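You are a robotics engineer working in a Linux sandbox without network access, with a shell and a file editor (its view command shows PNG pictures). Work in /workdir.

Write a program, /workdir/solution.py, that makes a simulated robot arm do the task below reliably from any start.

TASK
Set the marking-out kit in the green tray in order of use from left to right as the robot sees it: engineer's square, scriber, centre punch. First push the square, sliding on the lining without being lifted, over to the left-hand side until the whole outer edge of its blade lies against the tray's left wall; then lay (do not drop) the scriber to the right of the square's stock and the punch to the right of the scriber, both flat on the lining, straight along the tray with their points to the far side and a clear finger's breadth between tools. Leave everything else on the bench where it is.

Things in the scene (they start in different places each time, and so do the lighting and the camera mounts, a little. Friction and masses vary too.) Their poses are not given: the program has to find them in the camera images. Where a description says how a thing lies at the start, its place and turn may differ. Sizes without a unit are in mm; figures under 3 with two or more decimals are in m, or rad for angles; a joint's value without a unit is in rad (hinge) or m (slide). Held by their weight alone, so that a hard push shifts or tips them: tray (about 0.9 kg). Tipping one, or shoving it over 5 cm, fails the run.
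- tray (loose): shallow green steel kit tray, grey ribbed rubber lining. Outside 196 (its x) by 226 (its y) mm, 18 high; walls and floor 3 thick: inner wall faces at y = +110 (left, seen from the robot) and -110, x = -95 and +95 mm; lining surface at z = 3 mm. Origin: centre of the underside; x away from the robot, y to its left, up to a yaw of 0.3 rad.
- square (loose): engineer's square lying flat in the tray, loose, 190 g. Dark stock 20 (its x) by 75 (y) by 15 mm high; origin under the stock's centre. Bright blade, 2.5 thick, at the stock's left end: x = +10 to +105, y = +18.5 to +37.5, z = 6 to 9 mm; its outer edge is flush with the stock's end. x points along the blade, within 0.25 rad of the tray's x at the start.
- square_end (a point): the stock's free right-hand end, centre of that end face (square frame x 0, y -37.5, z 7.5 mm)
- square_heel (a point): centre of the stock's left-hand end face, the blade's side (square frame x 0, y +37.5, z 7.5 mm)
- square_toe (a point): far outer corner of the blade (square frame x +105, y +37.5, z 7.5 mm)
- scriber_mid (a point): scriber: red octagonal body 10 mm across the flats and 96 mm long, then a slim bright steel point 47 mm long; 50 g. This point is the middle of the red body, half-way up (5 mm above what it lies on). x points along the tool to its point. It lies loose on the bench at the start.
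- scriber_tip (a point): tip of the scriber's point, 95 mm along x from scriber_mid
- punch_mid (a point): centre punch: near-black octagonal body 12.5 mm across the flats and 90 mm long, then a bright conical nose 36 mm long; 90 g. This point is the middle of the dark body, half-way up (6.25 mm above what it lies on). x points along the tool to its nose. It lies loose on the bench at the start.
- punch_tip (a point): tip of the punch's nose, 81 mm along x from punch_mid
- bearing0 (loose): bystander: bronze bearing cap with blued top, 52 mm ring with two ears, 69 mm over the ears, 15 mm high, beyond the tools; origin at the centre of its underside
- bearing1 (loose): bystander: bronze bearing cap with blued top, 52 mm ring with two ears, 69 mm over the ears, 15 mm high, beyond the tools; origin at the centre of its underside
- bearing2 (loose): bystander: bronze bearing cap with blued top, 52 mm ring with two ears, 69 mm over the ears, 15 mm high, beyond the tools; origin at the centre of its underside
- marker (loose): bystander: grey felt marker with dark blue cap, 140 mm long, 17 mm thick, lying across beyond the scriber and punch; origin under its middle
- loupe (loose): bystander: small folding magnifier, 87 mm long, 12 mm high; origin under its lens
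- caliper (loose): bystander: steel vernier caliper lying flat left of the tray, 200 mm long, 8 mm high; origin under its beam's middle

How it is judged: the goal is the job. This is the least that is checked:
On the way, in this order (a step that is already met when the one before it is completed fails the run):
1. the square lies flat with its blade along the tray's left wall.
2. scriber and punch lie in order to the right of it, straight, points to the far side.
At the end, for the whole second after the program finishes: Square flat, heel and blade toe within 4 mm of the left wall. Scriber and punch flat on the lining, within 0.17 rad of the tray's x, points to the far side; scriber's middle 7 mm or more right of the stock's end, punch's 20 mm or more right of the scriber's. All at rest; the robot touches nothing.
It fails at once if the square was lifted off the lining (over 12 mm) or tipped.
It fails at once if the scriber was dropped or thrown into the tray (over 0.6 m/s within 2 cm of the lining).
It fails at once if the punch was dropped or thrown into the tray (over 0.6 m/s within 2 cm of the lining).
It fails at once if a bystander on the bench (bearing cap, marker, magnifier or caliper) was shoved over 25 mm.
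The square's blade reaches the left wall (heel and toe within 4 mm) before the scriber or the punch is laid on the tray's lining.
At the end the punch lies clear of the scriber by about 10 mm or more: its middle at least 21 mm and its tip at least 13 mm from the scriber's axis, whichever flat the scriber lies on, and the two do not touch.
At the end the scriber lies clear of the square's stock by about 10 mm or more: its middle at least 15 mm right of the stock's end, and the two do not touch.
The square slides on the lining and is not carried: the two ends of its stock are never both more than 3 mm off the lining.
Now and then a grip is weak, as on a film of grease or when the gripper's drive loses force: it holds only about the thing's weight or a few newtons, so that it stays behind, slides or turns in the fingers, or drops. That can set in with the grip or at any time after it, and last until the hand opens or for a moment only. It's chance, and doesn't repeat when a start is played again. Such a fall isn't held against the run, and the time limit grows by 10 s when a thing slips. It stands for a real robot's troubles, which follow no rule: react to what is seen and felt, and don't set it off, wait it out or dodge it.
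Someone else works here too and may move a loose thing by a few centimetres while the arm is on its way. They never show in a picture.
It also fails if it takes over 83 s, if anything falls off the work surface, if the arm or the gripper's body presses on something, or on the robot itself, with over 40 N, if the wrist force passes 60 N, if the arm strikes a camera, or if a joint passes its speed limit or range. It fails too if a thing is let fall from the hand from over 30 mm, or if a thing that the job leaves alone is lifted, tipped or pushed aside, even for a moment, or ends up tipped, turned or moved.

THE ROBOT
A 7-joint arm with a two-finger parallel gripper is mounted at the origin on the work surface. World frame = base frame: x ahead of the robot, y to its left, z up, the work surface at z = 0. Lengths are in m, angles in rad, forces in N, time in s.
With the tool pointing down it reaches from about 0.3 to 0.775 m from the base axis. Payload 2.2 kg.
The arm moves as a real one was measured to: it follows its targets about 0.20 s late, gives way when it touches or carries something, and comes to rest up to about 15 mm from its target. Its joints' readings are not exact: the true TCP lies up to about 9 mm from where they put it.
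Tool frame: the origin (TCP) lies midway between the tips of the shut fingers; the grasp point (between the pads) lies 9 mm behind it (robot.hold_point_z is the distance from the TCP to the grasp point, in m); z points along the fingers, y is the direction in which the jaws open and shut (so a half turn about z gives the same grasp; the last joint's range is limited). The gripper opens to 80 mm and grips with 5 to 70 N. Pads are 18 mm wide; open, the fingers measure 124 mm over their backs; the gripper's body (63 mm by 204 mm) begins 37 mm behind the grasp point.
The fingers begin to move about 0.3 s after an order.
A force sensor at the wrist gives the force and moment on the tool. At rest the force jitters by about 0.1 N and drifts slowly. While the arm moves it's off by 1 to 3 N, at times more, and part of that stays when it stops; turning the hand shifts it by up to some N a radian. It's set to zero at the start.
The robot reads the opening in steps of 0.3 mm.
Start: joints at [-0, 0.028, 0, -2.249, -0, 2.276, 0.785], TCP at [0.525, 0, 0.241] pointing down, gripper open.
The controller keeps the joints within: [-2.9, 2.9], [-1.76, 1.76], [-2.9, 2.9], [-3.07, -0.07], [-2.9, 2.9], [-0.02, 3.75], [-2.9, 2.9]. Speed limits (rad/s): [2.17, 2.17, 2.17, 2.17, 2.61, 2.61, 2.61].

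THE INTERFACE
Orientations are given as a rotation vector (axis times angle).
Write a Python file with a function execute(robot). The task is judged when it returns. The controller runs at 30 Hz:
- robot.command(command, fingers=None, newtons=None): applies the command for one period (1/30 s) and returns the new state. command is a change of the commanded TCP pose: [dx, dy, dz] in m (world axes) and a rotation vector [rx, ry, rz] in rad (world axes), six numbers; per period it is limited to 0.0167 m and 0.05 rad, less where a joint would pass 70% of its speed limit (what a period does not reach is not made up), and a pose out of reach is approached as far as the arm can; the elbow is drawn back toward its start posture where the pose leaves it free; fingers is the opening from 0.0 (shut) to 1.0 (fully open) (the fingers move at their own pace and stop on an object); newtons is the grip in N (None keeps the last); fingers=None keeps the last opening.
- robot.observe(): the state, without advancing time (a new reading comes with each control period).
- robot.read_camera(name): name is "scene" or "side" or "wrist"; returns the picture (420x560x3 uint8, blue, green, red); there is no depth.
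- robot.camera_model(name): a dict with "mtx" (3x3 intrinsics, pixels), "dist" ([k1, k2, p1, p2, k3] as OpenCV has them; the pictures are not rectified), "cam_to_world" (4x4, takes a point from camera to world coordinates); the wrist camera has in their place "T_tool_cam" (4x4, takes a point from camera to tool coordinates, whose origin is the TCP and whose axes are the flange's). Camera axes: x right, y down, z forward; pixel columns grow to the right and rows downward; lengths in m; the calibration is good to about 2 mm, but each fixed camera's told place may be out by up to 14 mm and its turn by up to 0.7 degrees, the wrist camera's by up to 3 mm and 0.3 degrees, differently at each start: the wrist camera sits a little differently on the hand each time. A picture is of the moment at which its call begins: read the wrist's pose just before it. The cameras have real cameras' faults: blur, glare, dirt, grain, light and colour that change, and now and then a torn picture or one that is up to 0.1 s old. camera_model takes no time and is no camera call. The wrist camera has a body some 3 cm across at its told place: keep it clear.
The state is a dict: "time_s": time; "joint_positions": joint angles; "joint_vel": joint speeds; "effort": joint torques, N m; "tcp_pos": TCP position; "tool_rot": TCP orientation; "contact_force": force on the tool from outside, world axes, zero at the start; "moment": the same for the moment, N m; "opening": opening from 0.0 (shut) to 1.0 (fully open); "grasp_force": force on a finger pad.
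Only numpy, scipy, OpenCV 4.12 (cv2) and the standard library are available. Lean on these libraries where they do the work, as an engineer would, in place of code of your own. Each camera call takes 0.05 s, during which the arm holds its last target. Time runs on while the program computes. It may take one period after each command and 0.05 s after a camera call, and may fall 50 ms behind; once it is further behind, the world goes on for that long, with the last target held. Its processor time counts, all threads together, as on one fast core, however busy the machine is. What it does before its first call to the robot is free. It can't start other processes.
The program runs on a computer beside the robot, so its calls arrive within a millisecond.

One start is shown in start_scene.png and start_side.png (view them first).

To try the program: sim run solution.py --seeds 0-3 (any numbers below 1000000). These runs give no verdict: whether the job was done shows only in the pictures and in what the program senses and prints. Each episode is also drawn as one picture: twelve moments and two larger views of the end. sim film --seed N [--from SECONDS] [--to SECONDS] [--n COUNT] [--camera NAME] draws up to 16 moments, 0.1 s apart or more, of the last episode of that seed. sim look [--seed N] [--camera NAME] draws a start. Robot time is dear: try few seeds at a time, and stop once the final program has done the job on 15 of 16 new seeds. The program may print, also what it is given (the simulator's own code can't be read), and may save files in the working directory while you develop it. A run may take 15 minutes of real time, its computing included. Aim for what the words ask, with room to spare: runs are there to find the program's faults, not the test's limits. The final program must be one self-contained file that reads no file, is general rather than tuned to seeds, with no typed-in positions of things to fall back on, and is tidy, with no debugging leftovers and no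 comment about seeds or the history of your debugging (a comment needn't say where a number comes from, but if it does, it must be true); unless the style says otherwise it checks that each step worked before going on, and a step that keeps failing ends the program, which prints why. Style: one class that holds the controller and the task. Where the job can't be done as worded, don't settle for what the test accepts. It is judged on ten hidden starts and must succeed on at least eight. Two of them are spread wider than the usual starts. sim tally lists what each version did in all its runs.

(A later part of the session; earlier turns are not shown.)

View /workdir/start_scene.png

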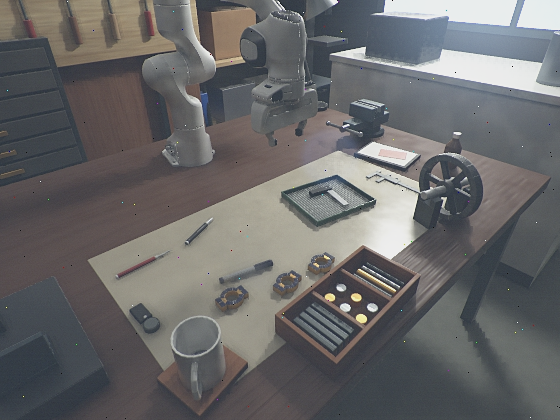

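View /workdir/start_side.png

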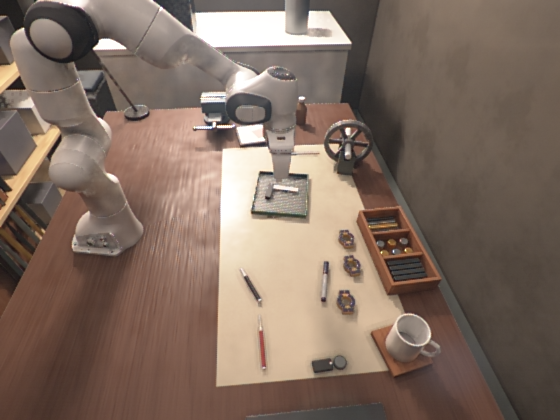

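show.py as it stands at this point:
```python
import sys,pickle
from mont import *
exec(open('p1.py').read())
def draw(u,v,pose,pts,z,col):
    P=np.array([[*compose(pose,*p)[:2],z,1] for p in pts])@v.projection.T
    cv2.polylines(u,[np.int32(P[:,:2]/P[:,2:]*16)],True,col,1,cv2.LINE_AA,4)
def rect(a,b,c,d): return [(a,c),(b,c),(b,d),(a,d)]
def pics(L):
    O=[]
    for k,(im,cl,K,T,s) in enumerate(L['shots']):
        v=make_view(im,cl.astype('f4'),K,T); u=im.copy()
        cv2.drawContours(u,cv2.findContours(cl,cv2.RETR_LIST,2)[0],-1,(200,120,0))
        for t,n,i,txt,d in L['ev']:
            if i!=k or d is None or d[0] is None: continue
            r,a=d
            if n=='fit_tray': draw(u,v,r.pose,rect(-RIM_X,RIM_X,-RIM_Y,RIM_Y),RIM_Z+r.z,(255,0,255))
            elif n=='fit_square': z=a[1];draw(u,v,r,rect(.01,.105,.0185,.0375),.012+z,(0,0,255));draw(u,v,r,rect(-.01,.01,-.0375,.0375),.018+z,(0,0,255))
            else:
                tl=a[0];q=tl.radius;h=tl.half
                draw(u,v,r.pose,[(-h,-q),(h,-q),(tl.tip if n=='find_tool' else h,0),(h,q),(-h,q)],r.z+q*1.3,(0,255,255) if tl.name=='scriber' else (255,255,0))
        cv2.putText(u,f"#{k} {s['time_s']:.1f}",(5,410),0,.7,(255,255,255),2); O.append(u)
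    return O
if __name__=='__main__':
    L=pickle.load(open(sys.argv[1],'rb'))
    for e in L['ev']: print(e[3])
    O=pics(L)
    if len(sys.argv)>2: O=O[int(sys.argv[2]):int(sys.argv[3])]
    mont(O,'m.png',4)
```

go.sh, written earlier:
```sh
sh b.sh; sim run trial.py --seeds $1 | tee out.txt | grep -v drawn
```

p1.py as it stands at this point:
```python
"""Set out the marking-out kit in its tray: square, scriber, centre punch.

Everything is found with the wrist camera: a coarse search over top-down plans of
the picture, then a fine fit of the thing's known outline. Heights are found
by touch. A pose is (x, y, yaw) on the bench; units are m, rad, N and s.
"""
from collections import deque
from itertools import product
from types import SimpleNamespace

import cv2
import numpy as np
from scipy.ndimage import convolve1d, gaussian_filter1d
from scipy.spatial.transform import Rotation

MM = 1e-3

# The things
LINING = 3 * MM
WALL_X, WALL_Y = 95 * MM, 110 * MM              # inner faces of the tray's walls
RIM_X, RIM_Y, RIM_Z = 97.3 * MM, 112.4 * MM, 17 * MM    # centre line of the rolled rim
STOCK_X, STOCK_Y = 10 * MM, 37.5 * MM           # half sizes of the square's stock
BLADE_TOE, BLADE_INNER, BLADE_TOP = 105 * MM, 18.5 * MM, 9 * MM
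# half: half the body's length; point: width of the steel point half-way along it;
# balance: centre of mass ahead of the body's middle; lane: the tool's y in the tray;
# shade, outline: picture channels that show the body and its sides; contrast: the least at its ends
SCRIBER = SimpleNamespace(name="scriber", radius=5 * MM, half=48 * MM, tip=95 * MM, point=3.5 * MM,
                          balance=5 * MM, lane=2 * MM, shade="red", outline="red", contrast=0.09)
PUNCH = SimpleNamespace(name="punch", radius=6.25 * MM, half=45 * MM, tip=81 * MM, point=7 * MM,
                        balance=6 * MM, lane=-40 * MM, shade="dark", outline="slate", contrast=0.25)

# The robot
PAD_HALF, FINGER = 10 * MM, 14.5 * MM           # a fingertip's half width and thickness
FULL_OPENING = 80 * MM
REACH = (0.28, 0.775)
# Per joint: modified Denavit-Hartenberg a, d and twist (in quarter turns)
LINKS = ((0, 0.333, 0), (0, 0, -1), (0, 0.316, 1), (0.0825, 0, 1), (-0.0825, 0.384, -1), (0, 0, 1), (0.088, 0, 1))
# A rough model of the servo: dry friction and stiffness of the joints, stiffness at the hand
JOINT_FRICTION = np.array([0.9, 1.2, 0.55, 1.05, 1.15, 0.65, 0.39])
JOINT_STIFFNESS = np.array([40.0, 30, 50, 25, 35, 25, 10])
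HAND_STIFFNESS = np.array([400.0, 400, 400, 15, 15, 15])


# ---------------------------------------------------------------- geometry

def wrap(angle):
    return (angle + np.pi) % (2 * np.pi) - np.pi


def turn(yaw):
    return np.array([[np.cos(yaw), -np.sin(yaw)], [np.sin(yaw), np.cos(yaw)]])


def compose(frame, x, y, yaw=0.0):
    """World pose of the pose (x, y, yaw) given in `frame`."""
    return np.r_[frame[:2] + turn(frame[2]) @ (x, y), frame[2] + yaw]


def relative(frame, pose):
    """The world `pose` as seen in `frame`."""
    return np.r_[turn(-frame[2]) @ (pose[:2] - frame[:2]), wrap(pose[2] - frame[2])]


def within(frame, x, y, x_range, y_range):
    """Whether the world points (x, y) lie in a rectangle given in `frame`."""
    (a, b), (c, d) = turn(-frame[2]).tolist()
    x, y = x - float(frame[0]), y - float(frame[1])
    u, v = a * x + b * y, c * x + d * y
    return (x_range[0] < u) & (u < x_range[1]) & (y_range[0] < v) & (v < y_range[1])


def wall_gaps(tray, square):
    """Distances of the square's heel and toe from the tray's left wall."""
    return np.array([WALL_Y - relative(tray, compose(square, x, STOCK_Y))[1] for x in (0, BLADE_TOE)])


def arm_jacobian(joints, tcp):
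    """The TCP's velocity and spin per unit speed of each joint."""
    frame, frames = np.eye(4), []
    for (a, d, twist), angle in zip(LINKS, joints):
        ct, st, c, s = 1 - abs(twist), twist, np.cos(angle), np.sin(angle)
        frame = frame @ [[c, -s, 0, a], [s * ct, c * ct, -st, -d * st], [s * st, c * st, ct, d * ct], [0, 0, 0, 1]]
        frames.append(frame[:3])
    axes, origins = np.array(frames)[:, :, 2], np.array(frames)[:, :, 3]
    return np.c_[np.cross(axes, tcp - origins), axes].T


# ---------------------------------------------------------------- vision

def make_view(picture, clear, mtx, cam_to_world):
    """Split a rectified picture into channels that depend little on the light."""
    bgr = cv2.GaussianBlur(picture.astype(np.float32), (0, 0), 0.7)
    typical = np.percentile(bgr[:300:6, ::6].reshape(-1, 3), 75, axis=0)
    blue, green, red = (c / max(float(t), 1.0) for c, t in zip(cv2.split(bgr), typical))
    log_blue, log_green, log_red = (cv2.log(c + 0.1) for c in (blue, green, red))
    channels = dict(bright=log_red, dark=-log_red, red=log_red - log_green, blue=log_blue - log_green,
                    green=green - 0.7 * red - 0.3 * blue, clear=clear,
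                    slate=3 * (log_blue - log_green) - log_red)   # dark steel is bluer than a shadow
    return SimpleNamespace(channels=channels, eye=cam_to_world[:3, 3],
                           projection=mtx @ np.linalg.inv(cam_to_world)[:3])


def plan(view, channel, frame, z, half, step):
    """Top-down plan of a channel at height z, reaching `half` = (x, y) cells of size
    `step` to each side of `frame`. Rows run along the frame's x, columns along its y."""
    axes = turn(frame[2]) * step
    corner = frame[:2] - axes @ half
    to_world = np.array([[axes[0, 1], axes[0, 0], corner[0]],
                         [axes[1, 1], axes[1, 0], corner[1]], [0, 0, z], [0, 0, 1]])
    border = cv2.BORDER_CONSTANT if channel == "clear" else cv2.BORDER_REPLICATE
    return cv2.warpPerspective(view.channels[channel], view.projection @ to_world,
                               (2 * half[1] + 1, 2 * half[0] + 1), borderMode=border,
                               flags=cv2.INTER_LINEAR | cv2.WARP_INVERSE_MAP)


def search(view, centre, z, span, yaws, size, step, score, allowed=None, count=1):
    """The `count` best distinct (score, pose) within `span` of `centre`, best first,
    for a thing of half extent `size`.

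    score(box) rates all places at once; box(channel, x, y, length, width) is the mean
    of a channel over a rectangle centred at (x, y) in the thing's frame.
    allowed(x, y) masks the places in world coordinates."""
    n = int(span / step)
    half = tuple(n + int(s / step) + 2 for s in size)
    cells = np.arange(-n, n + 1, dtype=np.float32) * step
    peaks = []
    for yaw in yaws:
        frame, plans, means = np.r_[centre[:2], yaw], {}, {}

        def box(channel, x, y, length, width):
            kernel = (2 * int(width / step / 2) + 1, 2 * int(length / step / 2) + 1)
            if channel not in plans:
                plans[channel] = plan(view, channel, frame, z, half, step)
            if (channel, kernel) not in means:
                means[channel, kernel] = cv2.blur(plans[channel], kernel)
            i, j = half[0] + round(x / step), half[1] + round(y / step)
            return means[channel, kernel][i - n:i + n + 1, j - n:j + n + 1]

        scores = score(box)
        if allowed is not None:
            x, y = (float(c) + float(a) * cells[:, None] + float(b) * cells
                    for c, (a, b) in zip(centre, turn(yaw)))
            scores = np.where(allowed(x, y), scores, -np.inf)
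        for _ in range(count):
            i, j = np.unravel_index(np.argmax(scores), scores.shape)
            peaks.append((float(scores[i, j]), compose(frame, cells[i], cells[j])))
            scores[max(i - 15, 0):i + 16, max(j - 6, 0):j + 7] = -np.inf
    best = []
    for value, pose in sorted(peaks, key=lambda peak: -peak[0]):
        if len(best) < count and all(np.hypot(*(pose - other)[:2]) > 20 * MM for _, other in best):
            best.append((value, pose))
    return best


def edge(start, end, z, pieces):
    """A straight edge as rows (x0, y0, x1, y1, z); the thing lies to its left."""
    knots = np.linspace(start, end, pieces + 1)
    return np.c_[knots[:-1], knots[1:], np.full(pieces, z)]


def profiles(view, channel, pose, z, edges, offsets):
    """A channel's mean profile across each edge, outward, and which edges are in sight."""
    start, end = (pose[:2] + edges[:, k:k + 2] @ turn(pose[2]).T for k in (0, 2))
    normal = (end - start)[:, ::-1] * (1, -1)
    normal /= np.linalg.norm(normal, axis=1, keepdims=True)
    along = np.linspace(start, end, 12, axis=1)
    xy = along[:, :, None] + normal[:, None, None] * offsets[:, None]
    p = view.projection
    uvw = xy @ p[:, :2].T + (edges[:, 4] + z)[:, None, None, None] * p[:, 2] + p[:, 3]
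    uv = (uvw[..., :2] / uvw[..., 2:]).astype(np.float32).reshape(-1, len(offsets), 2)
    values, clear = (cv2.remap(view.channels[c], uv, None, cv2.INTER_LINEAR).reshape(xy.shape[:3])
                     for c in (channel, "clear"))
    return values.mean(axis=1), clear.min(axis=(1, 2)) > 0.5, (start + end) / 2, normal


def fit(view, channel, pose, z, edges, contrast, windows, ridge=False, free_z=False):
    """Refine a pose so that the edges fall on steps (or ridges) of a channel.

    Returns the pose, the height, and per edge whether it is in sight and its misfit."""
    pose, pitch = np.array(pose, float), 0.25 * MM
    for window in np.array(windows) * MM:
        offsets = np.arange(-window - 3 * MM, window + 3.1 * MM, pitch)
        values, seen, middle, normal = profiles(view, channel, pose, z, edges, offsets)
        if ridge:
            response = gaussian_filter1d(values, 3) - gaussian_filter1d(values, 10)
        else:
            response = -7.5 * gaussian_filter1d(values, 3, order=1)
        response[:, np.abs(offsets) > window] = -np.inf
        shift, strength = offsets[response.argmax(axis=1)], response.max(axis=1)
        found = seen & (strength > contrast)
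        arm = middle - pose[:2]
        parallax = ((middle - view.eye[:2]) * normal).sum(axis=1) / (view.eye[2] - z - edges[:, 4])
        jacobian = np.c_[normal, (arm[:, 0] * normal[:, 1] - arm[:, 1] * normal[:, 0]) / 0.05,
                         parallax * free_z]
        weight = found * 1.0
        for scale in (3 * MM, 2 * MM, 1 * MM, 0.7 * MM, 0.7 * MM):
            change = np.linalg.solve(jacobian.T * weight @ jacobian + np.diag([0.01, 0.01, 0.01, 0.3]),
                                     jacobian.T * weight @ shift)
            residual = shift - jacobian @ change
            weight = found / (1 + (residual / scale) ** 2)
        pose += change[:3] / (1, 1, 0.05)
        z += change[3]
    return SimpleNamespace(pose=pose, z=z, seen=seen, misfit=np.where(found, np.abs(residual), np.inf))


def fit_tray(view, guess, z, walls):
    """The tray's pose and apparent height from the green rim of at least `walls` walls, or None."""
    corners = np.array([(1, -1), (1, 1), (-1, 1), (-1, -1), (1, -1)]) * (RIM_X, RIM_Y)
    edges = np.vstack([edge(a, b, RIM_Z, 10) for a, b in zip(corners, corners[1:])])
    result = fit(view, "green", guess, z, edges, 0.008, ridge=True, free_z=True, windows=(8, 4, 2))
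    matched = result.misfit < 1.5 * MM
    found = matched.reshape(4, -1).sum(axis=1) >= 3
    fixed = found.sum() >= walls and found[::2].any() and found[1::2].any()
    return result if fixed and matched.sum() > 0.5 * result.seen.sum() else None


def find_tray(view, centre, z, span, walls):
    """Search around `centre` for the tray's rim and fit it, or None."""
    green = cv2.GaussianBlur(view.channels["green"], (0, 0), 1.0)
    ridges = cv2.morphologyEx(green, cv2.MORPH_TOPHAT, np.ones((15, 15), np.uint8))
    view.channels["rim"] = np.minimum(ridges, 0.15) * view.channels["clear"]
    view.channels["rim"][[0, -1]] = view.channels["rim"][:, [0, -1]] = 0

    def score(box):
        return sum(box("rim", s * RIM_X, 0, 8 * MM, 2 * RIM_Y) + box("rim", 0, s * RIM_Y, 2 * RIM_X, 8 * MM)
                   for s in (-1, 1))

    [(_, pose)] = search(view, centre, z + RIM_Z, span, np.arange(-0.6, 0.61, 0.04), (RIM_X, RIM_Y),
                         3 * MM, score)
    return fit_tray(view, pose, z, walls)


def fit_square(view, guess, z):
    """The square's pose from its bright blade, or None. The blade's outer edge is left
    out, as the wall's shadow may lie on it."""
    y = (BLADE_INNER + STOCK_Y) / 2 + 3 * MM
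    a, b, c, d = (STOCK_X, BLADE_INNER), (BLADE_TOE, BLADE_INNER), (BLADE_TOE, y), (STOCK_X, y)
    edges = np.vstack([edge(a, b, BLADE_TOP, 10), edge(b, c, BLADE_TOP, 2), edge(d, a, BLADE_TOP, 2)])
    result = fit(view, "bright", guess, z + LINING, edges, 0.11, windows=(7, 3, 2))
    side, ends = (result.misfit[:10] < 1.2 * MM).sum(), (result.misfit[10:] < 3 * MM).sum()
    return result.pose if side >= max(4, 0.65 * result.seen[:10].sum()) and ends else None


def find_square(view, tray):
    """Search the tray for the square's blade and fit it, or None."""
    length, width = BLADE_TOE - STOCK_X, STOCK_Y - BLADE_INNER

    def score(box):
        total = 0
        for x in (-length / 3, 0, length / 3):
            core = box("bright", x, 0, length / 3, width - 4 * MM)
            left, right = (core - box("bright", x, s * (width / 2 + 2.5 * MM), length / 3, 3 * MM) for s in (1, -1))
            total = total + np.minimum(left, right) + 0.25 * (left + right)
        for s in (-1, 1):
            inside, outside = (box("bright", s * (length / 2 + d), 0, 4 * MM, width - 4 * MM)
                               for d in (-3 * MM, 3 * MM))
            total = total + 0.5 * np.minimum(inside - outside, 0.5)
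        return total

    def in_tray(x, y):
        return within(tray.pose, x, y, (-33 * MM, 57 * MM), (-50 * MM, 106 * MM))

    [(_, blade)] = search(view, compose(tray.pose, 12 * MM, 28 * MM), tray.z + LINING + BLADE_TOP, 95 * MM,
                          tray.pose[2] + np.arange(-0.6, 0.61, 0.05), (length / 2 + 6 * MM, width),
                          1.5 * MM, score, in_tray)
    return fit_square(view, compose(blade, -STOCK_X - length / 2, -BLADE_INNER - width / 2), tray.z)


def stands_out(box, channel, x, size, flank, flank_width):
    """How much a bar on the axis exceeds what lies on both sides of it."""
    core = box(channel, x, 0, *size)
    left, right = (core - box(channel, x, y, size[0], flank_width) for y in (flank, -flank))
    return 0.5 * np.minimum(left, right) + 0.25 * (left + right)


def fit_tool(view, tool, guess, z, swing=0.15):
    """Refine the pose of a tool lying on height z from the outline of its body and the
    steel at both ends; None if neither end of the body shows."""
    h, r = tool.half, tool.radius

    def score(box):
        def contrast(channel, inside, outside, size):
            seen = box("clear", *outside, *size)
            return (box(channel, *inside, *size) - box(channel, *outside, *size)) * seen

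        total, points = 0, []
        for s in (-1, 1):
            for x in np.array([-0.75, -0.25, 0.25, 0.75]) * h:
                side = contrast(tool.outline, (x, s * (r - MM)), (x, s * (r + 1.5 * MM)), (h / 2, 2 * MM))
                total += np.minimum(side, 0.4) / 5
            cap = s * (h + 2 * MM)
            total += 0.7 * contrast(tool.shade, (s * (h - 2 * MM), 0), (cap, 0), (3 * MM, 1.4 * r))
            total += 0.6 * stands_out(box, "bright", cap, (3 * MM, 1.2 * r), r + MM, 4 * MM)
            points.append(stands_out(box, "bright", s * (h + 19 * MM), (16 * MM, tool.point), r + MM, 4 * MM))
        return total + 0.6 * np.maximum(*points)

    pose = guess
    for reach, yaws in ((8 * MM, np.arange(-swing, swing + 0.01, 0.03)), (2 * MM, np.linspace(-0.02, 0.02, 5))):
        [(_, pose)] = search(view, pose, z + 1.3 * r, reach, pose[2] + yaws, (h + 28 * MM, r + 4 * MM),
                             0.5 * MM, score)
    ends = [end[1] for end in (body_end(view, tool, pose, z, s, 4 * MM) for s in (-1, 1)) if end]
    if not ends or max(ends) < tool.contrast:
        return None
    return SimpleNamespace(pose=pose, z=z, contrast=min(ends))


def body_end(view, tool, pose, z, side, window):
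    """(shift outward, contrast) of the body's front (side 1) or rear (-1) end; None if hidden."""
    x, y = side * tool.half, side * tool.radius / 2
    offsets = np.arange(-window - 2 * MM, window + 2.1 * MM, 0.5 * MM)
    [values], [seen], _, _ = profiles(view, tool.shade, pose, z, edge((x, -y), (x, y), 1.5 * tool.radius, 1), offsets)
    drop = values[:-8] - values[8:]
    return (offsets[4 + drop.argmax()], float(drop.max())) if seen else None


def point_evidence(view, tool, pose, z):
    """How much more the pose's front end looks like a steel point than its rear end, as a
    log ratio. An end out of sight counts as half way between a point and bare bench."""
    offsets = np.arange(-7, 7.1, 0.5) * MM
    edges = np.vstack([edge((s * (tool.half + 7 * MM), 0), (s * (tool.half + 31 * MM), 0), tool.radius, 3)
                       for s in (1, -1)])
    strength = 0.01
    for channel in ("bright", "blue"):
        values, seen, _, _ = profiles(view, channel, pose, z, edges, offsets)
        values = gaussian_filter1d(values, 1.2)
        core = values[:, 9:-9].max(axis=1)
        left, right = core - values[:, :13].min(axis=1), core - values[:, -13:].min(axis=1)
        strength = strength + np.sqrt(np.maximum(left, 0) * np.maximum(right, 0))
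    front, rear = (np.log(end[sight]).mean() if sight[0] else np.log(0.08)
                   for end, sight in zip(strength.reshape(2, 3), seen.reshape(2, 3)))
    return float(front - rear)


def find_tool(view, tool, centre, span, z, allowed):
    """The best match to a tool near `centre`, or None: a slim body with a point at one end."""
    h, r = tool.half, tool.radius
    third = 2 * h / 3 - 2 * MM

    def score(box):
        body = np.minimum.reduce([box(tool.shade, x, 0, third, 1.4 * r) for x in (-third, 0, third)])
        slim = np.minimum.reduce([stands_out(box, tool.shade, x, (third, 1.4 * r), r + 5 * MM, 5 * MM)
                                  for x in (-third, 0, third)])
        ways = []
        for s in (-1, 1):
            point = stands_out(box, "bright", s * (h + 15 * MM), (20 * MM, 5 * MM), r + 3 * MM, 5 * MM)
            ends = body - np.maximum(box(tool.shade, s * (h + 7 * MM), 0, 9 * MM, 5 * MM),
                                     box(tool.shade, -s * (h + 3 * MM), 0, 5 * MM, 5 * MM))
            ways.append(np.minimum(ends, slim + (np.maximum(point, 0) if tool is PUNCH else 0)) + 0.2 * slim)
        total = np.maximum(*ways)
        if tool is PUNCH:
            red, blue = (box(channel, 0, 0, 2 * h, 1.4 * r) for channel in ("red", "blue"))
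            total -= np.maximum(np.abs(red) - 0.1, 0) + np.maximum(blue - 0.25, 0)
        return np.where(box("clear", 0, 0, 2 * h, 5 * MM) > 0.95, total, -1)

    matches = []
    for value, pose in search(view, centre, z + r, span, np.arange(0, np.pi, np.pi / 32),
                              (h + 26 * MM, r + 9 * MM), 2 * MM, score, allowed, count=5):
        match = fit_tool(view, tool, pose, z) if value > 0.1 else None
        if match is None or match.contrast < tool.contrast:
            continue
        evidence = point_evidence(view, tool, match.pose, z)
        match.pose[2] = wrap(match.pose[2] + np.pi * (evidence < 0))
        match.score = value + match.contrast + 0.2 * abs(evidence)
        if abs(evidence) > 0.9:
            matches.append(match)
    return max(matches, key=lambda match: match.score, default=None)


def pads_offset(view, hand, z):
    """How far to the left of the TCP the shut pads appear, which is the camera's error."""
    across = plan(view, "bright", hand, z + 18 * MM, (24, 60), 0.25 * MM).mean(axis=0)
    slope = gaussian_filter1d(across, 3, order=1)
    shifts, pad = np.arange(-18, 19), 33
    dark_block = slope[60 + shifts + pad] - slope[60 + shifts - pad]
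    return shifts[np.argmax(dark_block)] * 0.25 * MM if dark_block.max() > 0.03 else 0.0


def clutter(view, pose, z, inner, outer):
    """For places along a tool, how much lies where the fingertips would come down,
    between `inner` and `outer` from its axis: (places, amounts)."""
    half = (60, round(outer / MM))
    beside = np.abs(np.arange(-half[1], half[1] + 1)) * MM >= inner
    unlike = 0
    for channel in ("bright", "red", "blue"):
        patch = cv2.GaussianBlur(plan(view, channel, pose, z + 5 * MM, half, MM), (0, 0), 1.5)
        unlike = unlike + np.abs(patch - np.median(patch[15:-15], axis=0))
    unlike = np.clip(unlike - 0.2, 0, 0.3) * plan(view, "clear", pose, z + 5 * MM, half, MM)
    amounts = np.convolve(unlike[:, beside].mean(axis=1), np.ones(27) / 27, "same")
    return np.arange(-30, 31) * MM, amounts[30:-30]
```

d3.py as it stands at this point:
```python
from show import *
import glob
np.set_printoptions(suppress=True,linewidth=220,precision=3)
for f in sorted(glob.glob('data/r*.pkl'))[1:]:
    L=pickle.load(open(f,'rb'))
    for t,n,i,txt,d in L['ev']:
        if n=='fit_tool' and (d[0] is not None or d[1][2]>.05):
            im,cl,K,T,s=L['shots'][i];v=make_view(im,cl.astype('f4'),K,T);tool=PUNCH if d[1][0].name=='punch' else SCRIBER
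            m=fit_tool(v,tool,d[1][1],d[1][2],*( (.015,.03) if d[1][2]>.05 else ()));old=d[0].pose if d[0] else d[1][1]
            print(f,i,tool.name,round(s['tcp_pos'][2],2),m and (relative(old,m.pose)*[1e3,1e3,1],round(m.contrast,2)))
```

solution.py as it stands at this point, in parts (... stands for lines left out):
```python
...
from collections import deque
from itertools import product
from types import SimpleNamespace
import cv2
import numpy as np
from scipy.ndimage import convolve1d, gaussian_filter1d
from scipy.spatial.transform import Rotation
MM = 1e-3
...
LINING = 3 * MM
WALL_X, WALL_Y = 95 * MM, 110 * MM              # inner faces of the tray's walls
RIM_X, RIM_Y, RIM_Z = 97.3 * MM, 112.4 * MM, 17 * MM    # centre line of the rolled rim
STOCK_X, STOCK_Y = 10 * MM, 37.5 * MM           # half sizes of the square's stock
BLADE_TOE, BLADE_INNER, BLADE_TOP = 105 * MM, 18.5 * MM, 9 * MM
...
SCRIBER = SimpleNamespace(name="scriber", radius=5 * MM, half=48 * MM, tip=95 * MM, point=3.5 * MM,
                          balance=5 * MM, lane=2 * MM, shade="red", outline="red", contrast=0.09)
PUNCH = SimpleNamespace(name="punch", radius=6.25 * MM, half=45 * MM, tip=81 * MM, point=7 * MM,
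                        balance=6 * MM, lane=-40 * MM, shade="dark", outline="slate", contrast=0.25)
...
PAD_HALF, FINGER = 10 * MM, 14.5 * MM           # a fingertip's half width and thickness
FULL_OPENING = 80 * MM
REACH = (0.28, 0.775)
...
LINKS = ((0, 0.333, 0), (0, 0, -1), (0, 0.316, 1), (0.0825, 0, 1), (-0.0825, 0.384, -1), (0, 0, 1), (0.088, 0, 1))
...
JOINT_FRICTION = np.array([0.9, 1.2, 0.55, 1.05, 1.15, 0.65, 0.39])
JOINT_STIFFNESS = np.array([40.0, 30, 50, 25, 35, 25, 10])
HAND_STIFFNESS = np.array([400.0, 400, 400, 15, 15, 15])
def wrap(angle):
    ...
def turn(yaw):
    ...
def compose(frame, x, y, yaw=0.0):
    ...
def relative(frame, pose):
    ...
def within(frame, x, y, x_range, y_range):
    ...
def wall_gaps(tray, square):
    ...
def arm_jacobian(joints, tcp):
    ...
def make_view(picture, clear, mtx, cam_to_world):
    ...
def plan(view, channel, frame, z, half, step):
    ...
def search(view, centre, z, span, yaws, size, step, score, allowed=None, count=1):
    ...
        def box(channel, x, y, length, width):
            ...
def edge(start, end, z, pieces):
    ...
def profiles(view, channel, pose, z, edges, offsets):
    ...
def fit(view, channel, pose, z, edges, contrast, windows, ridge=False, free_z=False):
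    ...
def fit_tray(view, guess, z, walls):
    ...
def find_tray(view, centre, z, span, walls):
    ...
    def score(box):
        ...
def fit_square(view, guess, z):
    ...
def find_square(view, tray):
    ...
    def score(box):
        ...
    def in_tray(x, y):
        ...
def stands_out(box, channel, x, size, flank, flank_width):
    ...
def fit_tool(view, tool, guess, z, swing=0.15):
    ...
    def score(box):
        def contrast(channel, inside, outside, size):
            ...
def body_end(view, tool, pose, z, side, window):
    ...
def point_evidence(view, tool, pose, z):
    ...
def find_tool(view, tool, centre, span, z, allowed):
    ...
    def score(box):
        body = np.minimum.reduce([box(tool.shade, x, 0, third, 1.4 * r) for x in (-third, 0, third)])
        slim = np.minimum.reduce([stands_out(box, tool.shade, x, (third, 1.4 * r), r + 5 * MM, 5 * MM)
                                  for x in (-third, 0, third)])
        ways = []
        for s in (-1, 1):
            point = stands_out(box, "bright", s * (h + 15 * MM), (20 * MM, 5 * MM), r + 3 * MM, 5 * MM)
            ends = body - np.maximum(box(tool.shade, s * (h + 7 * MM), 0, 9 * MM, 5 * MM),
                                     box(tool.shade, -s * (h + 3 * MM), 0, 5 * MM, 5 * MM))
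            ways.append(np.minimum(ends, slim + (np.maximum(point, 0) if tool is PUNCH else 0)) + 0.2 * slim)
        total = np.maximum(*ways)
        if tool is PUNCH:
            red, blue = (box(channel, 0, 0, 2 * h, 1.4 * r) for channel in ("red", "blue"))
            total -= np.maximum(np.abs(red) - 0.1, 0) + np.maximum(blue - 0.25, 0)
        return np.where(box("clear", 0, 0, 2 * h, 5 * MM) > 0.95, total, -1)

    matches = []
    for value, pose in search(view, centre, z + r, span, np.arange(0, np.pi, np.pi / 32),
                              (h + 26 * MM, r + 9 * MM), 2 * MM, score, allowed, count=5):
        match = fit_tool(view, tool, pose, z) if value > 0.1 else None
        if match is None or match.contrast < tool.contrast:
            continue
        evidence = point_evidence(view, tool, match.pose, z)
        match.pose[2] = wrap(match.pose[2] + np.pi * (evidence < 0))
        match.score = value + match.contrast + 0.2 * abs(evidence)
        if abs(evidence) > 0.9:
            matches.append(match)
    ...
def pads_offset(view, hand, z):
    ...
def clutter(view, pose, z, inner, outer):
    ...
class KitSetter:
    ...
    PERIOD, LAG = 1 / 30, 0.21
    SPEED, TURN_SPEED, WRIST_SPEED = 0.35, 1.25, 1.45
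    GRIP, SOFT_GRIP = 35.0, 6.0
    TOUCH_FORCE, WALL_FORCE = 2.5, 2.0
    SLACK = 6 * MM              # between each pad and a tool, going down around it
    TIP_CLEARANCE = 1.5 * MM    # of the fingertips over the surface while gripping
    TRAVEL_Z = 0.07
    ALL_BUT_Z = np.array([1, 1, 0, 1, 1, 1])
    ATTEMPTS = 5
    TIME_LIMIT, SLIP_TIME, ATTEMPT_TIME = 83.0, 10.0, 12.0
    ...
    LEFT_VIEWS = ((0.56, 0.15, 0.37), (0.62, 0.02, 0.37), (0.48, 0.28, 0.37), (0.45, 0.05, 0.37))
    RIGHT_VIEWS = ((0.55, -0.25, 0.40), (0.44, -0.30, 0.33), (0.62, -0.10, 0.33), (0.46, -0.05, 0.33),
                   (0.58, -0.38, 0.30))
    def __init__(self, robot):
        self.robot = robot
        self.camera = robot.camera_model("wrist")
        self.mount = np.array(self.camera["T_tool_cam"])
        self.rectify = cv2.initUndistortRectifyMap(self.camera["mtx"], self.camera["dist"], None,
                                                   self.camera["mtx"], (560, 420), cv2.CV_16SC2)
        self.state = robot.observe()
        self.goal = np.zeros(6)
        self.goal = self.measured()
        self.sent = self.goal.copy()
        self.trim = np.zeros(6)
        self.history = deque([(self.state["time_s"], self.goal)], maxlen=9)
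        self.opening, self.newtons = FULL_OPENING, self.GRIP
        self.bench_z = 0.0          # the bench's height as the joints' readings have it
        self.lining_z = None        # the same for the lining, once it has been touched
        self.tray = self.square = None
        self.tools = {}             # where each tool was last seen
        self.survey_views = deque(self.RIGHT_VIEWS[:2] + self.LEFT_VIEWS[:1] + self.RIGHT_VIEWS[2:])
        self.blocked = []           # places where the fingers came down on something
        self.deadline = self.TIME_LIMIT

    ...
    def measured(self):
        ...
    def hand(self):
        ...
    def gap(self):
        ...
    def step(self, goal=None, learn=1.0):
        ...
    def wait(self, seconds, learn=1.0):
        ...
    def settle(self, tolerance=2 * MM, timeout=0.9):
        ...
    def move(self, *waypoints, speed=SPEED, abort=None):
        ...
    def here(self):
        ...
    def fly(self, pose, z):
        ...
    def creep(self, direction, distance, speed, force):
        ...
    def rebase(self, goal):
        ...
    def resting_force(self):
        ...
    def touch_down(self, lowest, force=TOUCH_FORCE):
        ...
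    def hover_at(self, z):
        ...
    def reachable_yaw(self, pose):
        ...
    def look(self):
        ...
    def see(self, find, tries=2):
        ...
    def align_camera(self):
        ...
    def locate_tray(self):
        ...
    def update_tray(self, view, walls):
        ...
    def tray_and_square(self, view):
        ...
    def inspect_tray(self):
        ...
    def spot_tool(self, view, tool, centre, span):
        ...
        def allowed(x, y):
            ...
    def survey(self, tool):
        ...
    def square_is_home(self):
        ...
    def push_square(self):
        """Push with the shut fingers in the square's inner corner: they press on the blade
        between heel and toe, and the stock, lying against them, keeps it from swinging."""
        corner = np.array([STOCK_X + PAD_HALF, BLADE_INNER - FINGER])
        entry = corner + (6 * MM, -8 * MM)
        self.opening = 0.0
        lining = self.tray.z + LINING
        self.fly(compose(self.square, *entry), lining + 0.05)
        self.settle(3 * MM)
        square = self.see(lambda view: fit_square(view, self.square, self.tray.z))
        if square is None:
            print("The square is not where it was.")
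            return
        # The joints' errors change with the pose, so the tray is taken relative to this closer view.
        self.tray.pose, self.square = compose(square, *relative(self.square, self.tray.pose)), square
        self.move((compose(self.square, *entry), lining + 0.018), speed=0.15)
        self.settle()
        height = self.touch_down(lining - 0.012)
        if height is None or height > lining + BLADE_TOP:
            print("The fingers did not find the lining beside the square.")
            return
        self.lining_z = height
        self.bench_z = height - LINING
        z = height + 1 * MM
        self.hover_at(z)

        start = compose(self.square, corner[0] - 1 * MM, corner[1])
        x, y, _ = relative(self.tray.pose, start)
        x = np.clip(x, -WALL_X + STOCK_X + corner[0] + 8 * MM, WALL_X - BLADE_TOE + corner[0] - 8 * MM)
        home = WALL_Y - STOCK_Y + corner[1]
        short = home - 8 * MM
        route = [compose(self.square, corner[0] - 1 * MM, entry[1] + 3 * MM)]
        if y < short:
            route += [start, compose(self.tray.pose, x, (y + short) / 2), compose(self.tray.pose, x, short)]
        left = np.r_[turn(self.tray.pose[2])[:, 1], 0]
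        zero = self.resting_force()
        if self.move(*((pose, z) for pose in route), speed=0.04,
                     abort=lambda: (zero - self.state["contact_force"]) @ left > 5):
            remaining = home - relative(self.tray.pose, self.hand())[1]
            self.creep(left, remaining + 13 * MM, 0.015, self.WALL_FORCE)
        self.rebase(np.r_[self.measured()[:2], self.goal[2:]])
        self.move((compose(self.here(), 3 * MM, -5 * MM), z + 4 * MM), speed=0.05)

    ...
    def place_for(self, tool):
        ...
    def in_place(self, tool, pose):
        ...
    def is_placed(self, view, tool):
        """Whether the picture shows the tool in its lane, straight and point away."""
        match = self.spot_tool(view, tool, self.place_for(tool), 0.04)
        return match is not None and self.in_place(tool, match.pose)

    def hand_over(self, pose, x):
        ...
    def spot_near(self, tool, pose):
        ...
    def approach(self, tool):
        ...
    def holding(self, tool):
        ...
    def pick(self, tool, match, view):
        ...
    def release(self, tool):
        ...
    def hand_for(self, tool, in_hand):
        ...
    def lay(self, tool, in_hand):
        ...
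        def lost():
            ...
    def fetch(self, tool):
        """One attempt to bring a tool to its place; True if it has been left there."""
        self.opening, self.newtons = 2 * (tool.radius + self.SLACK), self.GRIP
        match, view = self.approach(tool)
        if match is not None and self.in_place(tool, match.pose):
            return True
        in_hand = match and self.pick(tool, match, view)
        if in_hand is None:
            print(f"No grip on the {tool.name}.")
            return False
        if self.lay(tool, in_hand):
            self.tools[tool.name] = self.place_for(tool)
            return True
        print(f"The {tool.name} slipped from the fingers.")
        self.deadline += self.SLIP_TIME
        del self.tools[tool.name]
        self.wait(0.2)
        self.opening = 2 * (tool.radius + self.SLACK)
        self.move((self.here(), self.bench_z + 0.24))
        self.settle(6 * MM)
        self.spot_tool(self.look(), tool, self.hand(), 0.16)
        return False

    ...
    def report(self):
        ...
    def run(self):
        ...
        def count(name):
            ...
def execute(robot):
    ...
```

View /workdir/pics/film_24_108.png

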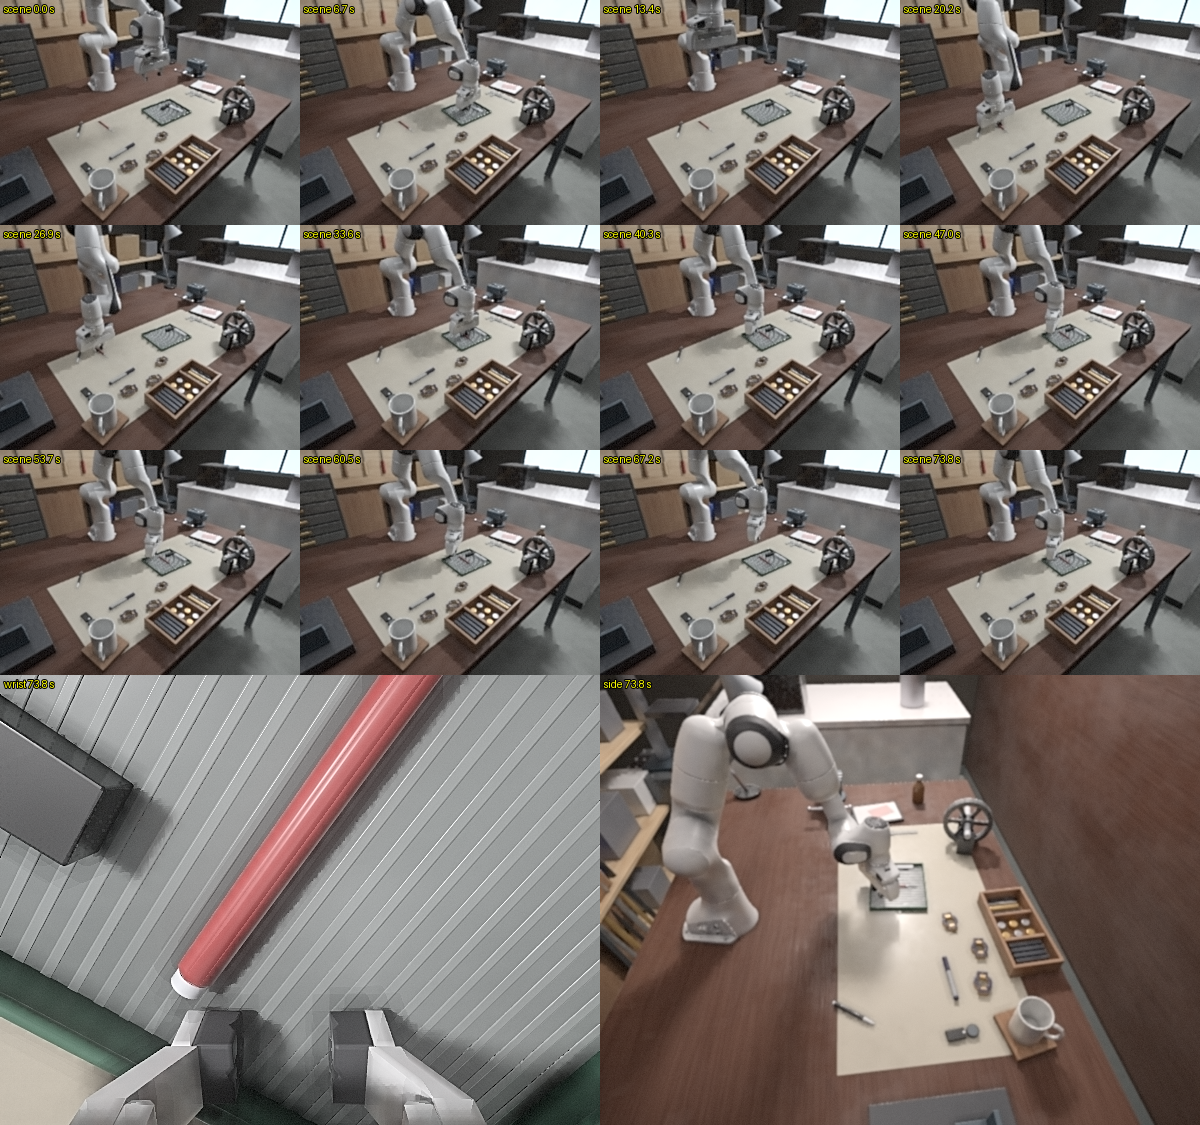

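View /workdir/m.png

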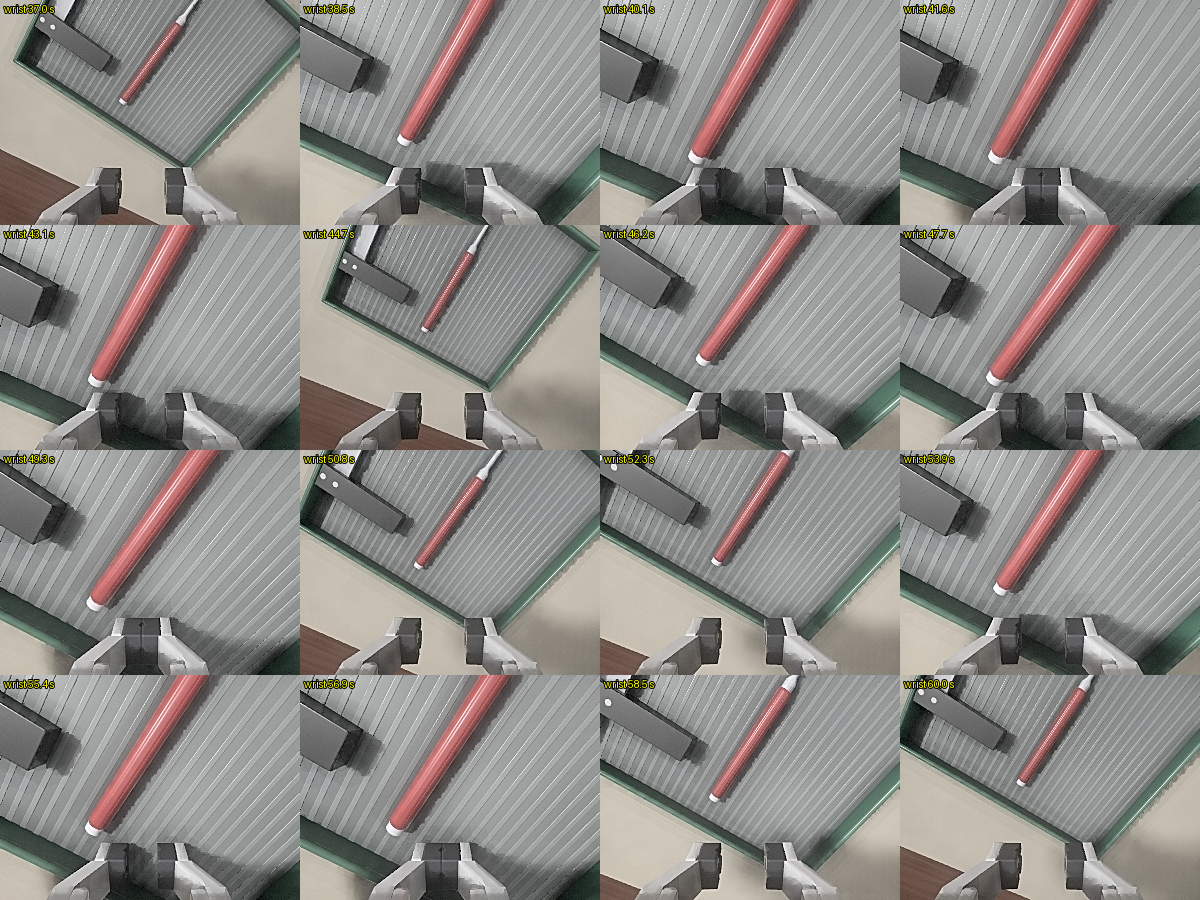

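```bash
cd /workdir; python3 - <<'E'
s=open('p1.py').read()
s=s.replace('''def point_evidence(''','''def body_contrast(view, tool, pose, z):
    """How clearly the weakest third of the body stands out on its better side."""
    across = np.arange(-12, 13) * MM
    patch = plan(view, tool.shade, pose, z + tool.radius, (40, 12), MM).reshape(3, 27, 25).mean(axis=1)
    body = patch[:, np.abs(across) < tool.radius - MM].mean(axis=1)
    left, right = (patch[:, s * across > tool.radius + MM].mean(axis=1) for s in (1, -1))
    return float((body - np.minimum(left, right)).min())


def point_evidence(''')
open('p1.py','w').write(s)
E
cat > d8.py <<'E'
from show import *
import show,glob
from multiprocessing import Pool
cv2.setNumThreads(1)
def job(f):
    L=pickle.load(open(f,'rb'));out=[];sq=None
    for k,(im,cl,K,T,s) in enumerate(L['shots']):
        for t,n,i,txt,d in L['ev']:
            if n=='fit_square' and i<=k and d[0] is not None: sq=d[0]
        if s['grasp_force']>5 or s['opening']<.05 or sq is None or s['tcp_pos'][2]<.1: continue
        v=make_view(im,cl.astype('f4'),K,T);z=.008 if s['tcp_pos'][1]>0 else .004
        for tool in (SCRIBER,PUNCH):
            seen=[]
            def pe(view,tool,pose,z):
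                e=PE(view,tool,pose,z)
                if abs(e)>.9 and all(np.hypot(*(pose-p)[:2])>.004 for p in seen):
                    seen.append(pose.copy());p=pose+(0,0,np.pi*(e<0));b=body_contrast(view,tool,pose,z)
                    a=turn(p[2])*.0007;c=p[:2]-a@(120,25);H=np.array([[a[0,0],a[0,1],c[0]],[a[1,0],a[1,1],c[1]],[0,0,z+.006],[0,0,1]])
                    u=cv2.warpPerspective(im,view.projection@H,(260,50),flags=17);cv2.putText(u,f'{tool.name[0]}{b:.2f}',(0,12),0,.45,(0,255,255),1);out.append((tool.name,b,u))
                return e
            show.point_evidence=pe
            def al(x,y):
                m=np.hypot(x,y)<.775
                if tool is PUNCH: m=m&~within(sq,x,y,(-.08,.115),(-.005,.05))&~within(sq,x,y,(-.025,.025),(-.05,.05))
                return m
            for off in ((0,0),(-.06,-.08)):
                find_tool(v,tool,s['tcp_pos'][:2]+off,(.24 if s['tcp_pos'][2]>.3 else .12) if off[0]==0 else .04,z,al)
    return out
PE=point_evidence
O=sum(Pool(4).map(job,sorted(glob.glob('data/r*.pkl'))[1:]),[])
P=sorted([o for o in O if o[0]=='punch'],key=lambda o:o[1]);S=sorted([o for o in O if o[0]!='punch'],key=lambda o:o[1]);print(len(P),len(S))
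mont([o[2] for o in P+S[:14]],'m.png',7)
E
python3 d8.py
```

View /workdir/m.png

```text
68 69
```

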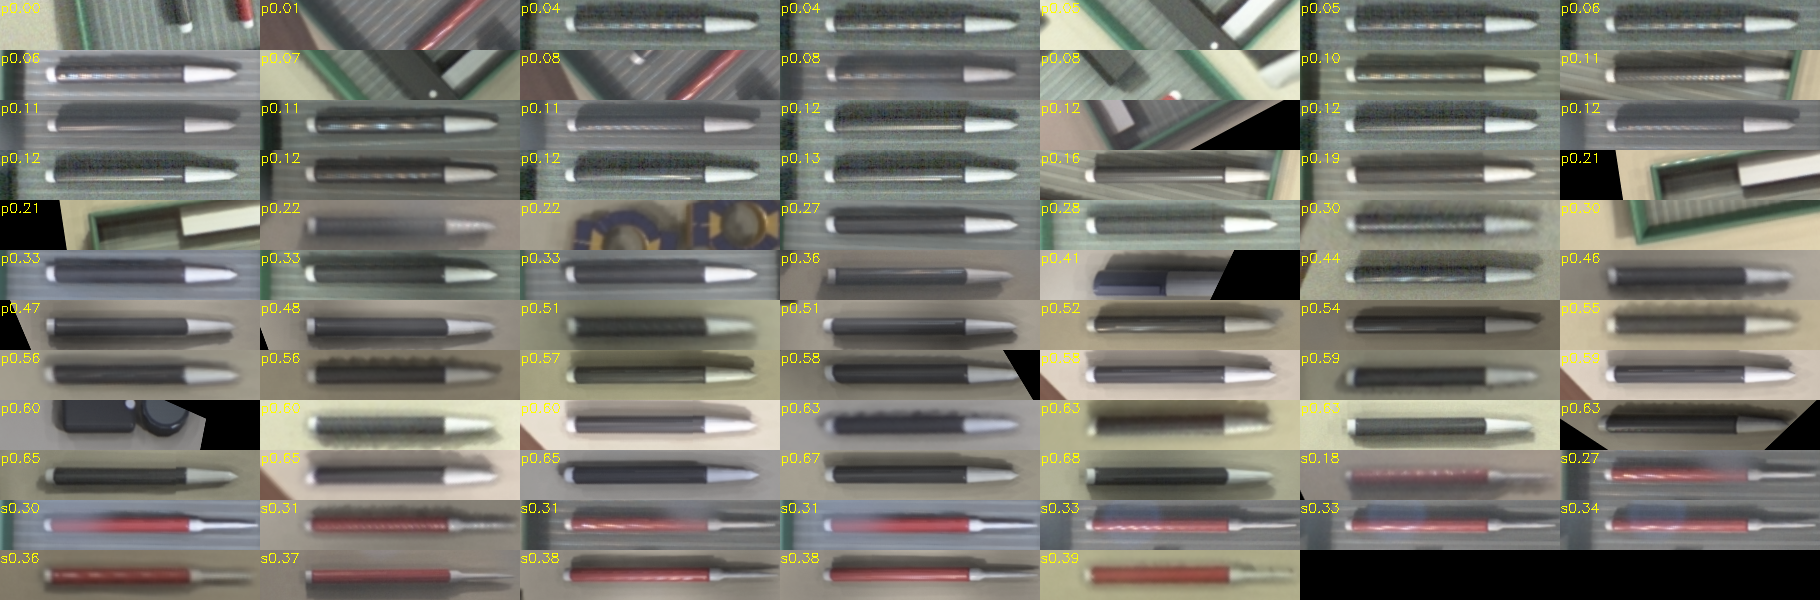

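```bash
cd /workdir; python3 - <<'E'
s=open('p1.py').read()
i=s.index('def body_contrast');j=s.index('def point_evidence')
s=s[:i]+'''def body_contrast(view, tool, pose, z):
    """By how much even the faintest bit of the body differs from every bit of the point."""
    shade, clear = (plan(view, channel, pose, z + 1.3 * tool.radius, (72, 4), MM) for channel in (tool.shade, "clear"))
    x = np.arange(-72, 73) * MM
    body = gaussian_filter1d(shade.mean(axis=1), 2)[np.abs(x) < tool.half - 7 * MM]
    point = gaussian_filter1d(shade[:, 3:-3].mean(axis=1), 1.5)[(x > tool.half + 6 * MM) & (clear[:, 4] > 0.5)]
    return float(body.min() - point.max()) if len(point) else 0.0


'''+s[j:]
open('p1.py','w').write(s)
E
sed -i 's/b=body_contrast(view,tool,pose,z)/b=body_contrast(view,tool,p,z)/' d8.py; python3 d8.py
```

View /workdir/m.png

```text
68 69
```

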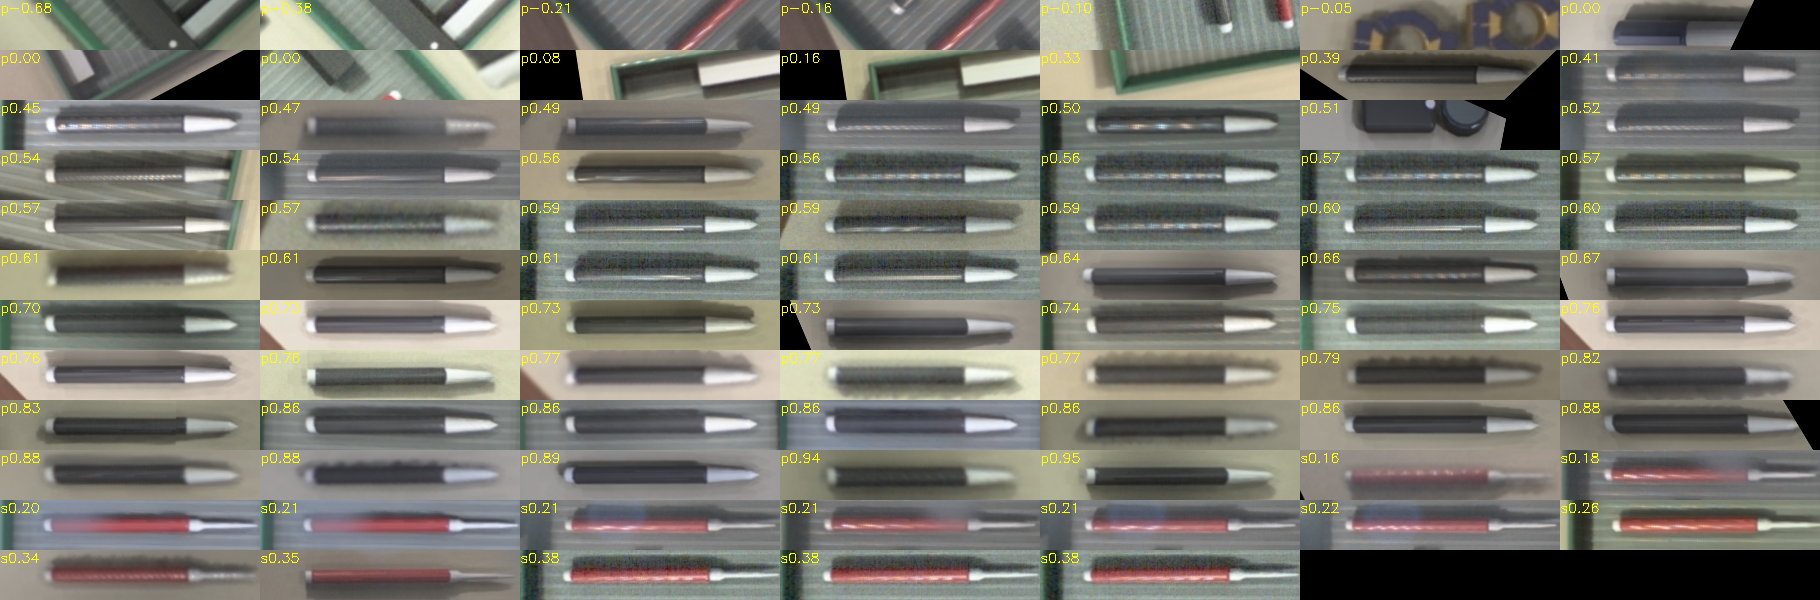

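```bash
cd /workdir; python3 - <<'E'
s=open('p1.py').read()
s=s.replace('''    shade, clear = (plan(view, channel, pose, z + 1.3 * tool.radius, (72, 4), MM) for channel in (tool.shade, "clear"))
''','''    shade, clear = (plan(view, c, pose, z + 1.3 * tool.radius, (72, 4), MM) for c in (tool.shade, "clear"))
''')
s=s.replace('''        match.score = value + match.contrast + 0.2 * abs(evidence)
        if abs(evidence) > 0.9:
''','''        unbroken = body_contrast(view, tool, match.pose, z)
        match.score = value + match.contrast + unbroken + 0.2 * abs(evidence)
        if abs(evidence) > 0.9 and (tool is SCRIBER or unbroken > 0.22):
''')
open('p1.py','w').write(s)
s=open('p2.py').read()
s=s.replace("keeps it from swinging.","limits its swing.")
s=s.replace('''        self.blocked = []  ''','''        self.handled = set()        # the tools that have been gripped so far
        self.misses = 0             # attempts in a row that ended without a grip
        self.blocked = []  ''')
s=s.replace('''point away."""
        match = self.spot_tool(view, tool, self.place_for''','''point away."""
        if tool.name not in self.handled:
            return False
        match = self.spot_tool(view, tool, self.place_for''')
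s=s.replace('''        if match is not None and self.in_place(tool, match.pose):
            return True
''','''        if match is not None and tool.name in self.handled and self.in_place(tool, match.pose):
            return True
''')
s=s.replace('''            print(f"No grip on the {tool.name}.")
            return False
''','''            print(f"No grip on the {tool.name}.")
            self.misses += 1
            if self.misses % 2 == 0:    # it may not have been the tool: search afresh
                self.tools.pop(tool.name, None)
            return False
        self.handled.add(tool.name)
        self.misses = 0
''')
open('p2.py','w').write(s)
E
sed -i 's/last=\[e\[4\]\[0\] for e in ev if e\[1\]==.find_tool.\]\[-2:\]/&/' sum.py; sh go.sh 108; sim run solution.py --seeds 28-29 | grep -v drawn; awk 'length>120' solution.py
```

```text
seed 108: ran (44.26 s, 0.81 s of it while the program computed)
  peaks (forces smoothed over 0.04 s; joint_speed as a share of its limit): {'wrist_N': 10.69, 'joint_speed': 0.46}; upsets: ['scriber was moved 27 mm at 15.2 s']
  printed:
    The kit is set out. Square: heel 0.4 mm and toe -0.5 mm from the left wall.
    The scriber lies at y = -1.0 mm in the tray, turned -0.01 rad.
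    The punch lies at y = -43.0 mm in the tray, turned -0.03 rad.
    data/r2201003.pkl
1 run
108 data/r2201003.pkl shots 17 pads -0.0010 pushes 1 gaps [0.0004, -0.0006] [0.0004, -0.0005] touch ['0.0075', '0.0042', '0.0081', '0.0044', '0.0080'] pick ['[-0.005, -0.0, 0.0]', '[-0.006, -0.0, 0.0]']
    trayz 0.0026 tray moved [ 0.7  0.4 -4. ] final [[-20.53, -1.01, -0.01], [-15.53, -43.0, -0.03]]
seed 28: ran (49.15 s, 0.52 s of it while the program computed)
  peaks (forces smoothed over 0.04 s; joint_speed as a share of its limit): {'wrist_N': 7.9, 'joint_speed': 0.49}
  printed:
    The kit is set out. Square: heel 0.6 mm and toe -0.3 mm from the left wall.
    The scriber lies at y = 3.0 mm in the tray, turned -0.01 rad.
    The punch lies at y = -39.0 mm in the tray, turned -0.02 rad.
seed 29: ran (47.78 s, 0.47 s of it while the program computed)
  peaks (forces smoothed over 0.04 s; joint_speed as a share of its limit): {'wrist_N': 11.23, 'joint_speed': 0.48}
  printed:
    The kit is set out. Square: heel 0.4 mm and toe -0.5 mm from the left wall.
    The scriber lies at y = 2.0 mm in the tray, turned -0.00 rad.
    The punch lies at y = -37.8 mm in the tray, turned -0.00 rad.
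2 run
```

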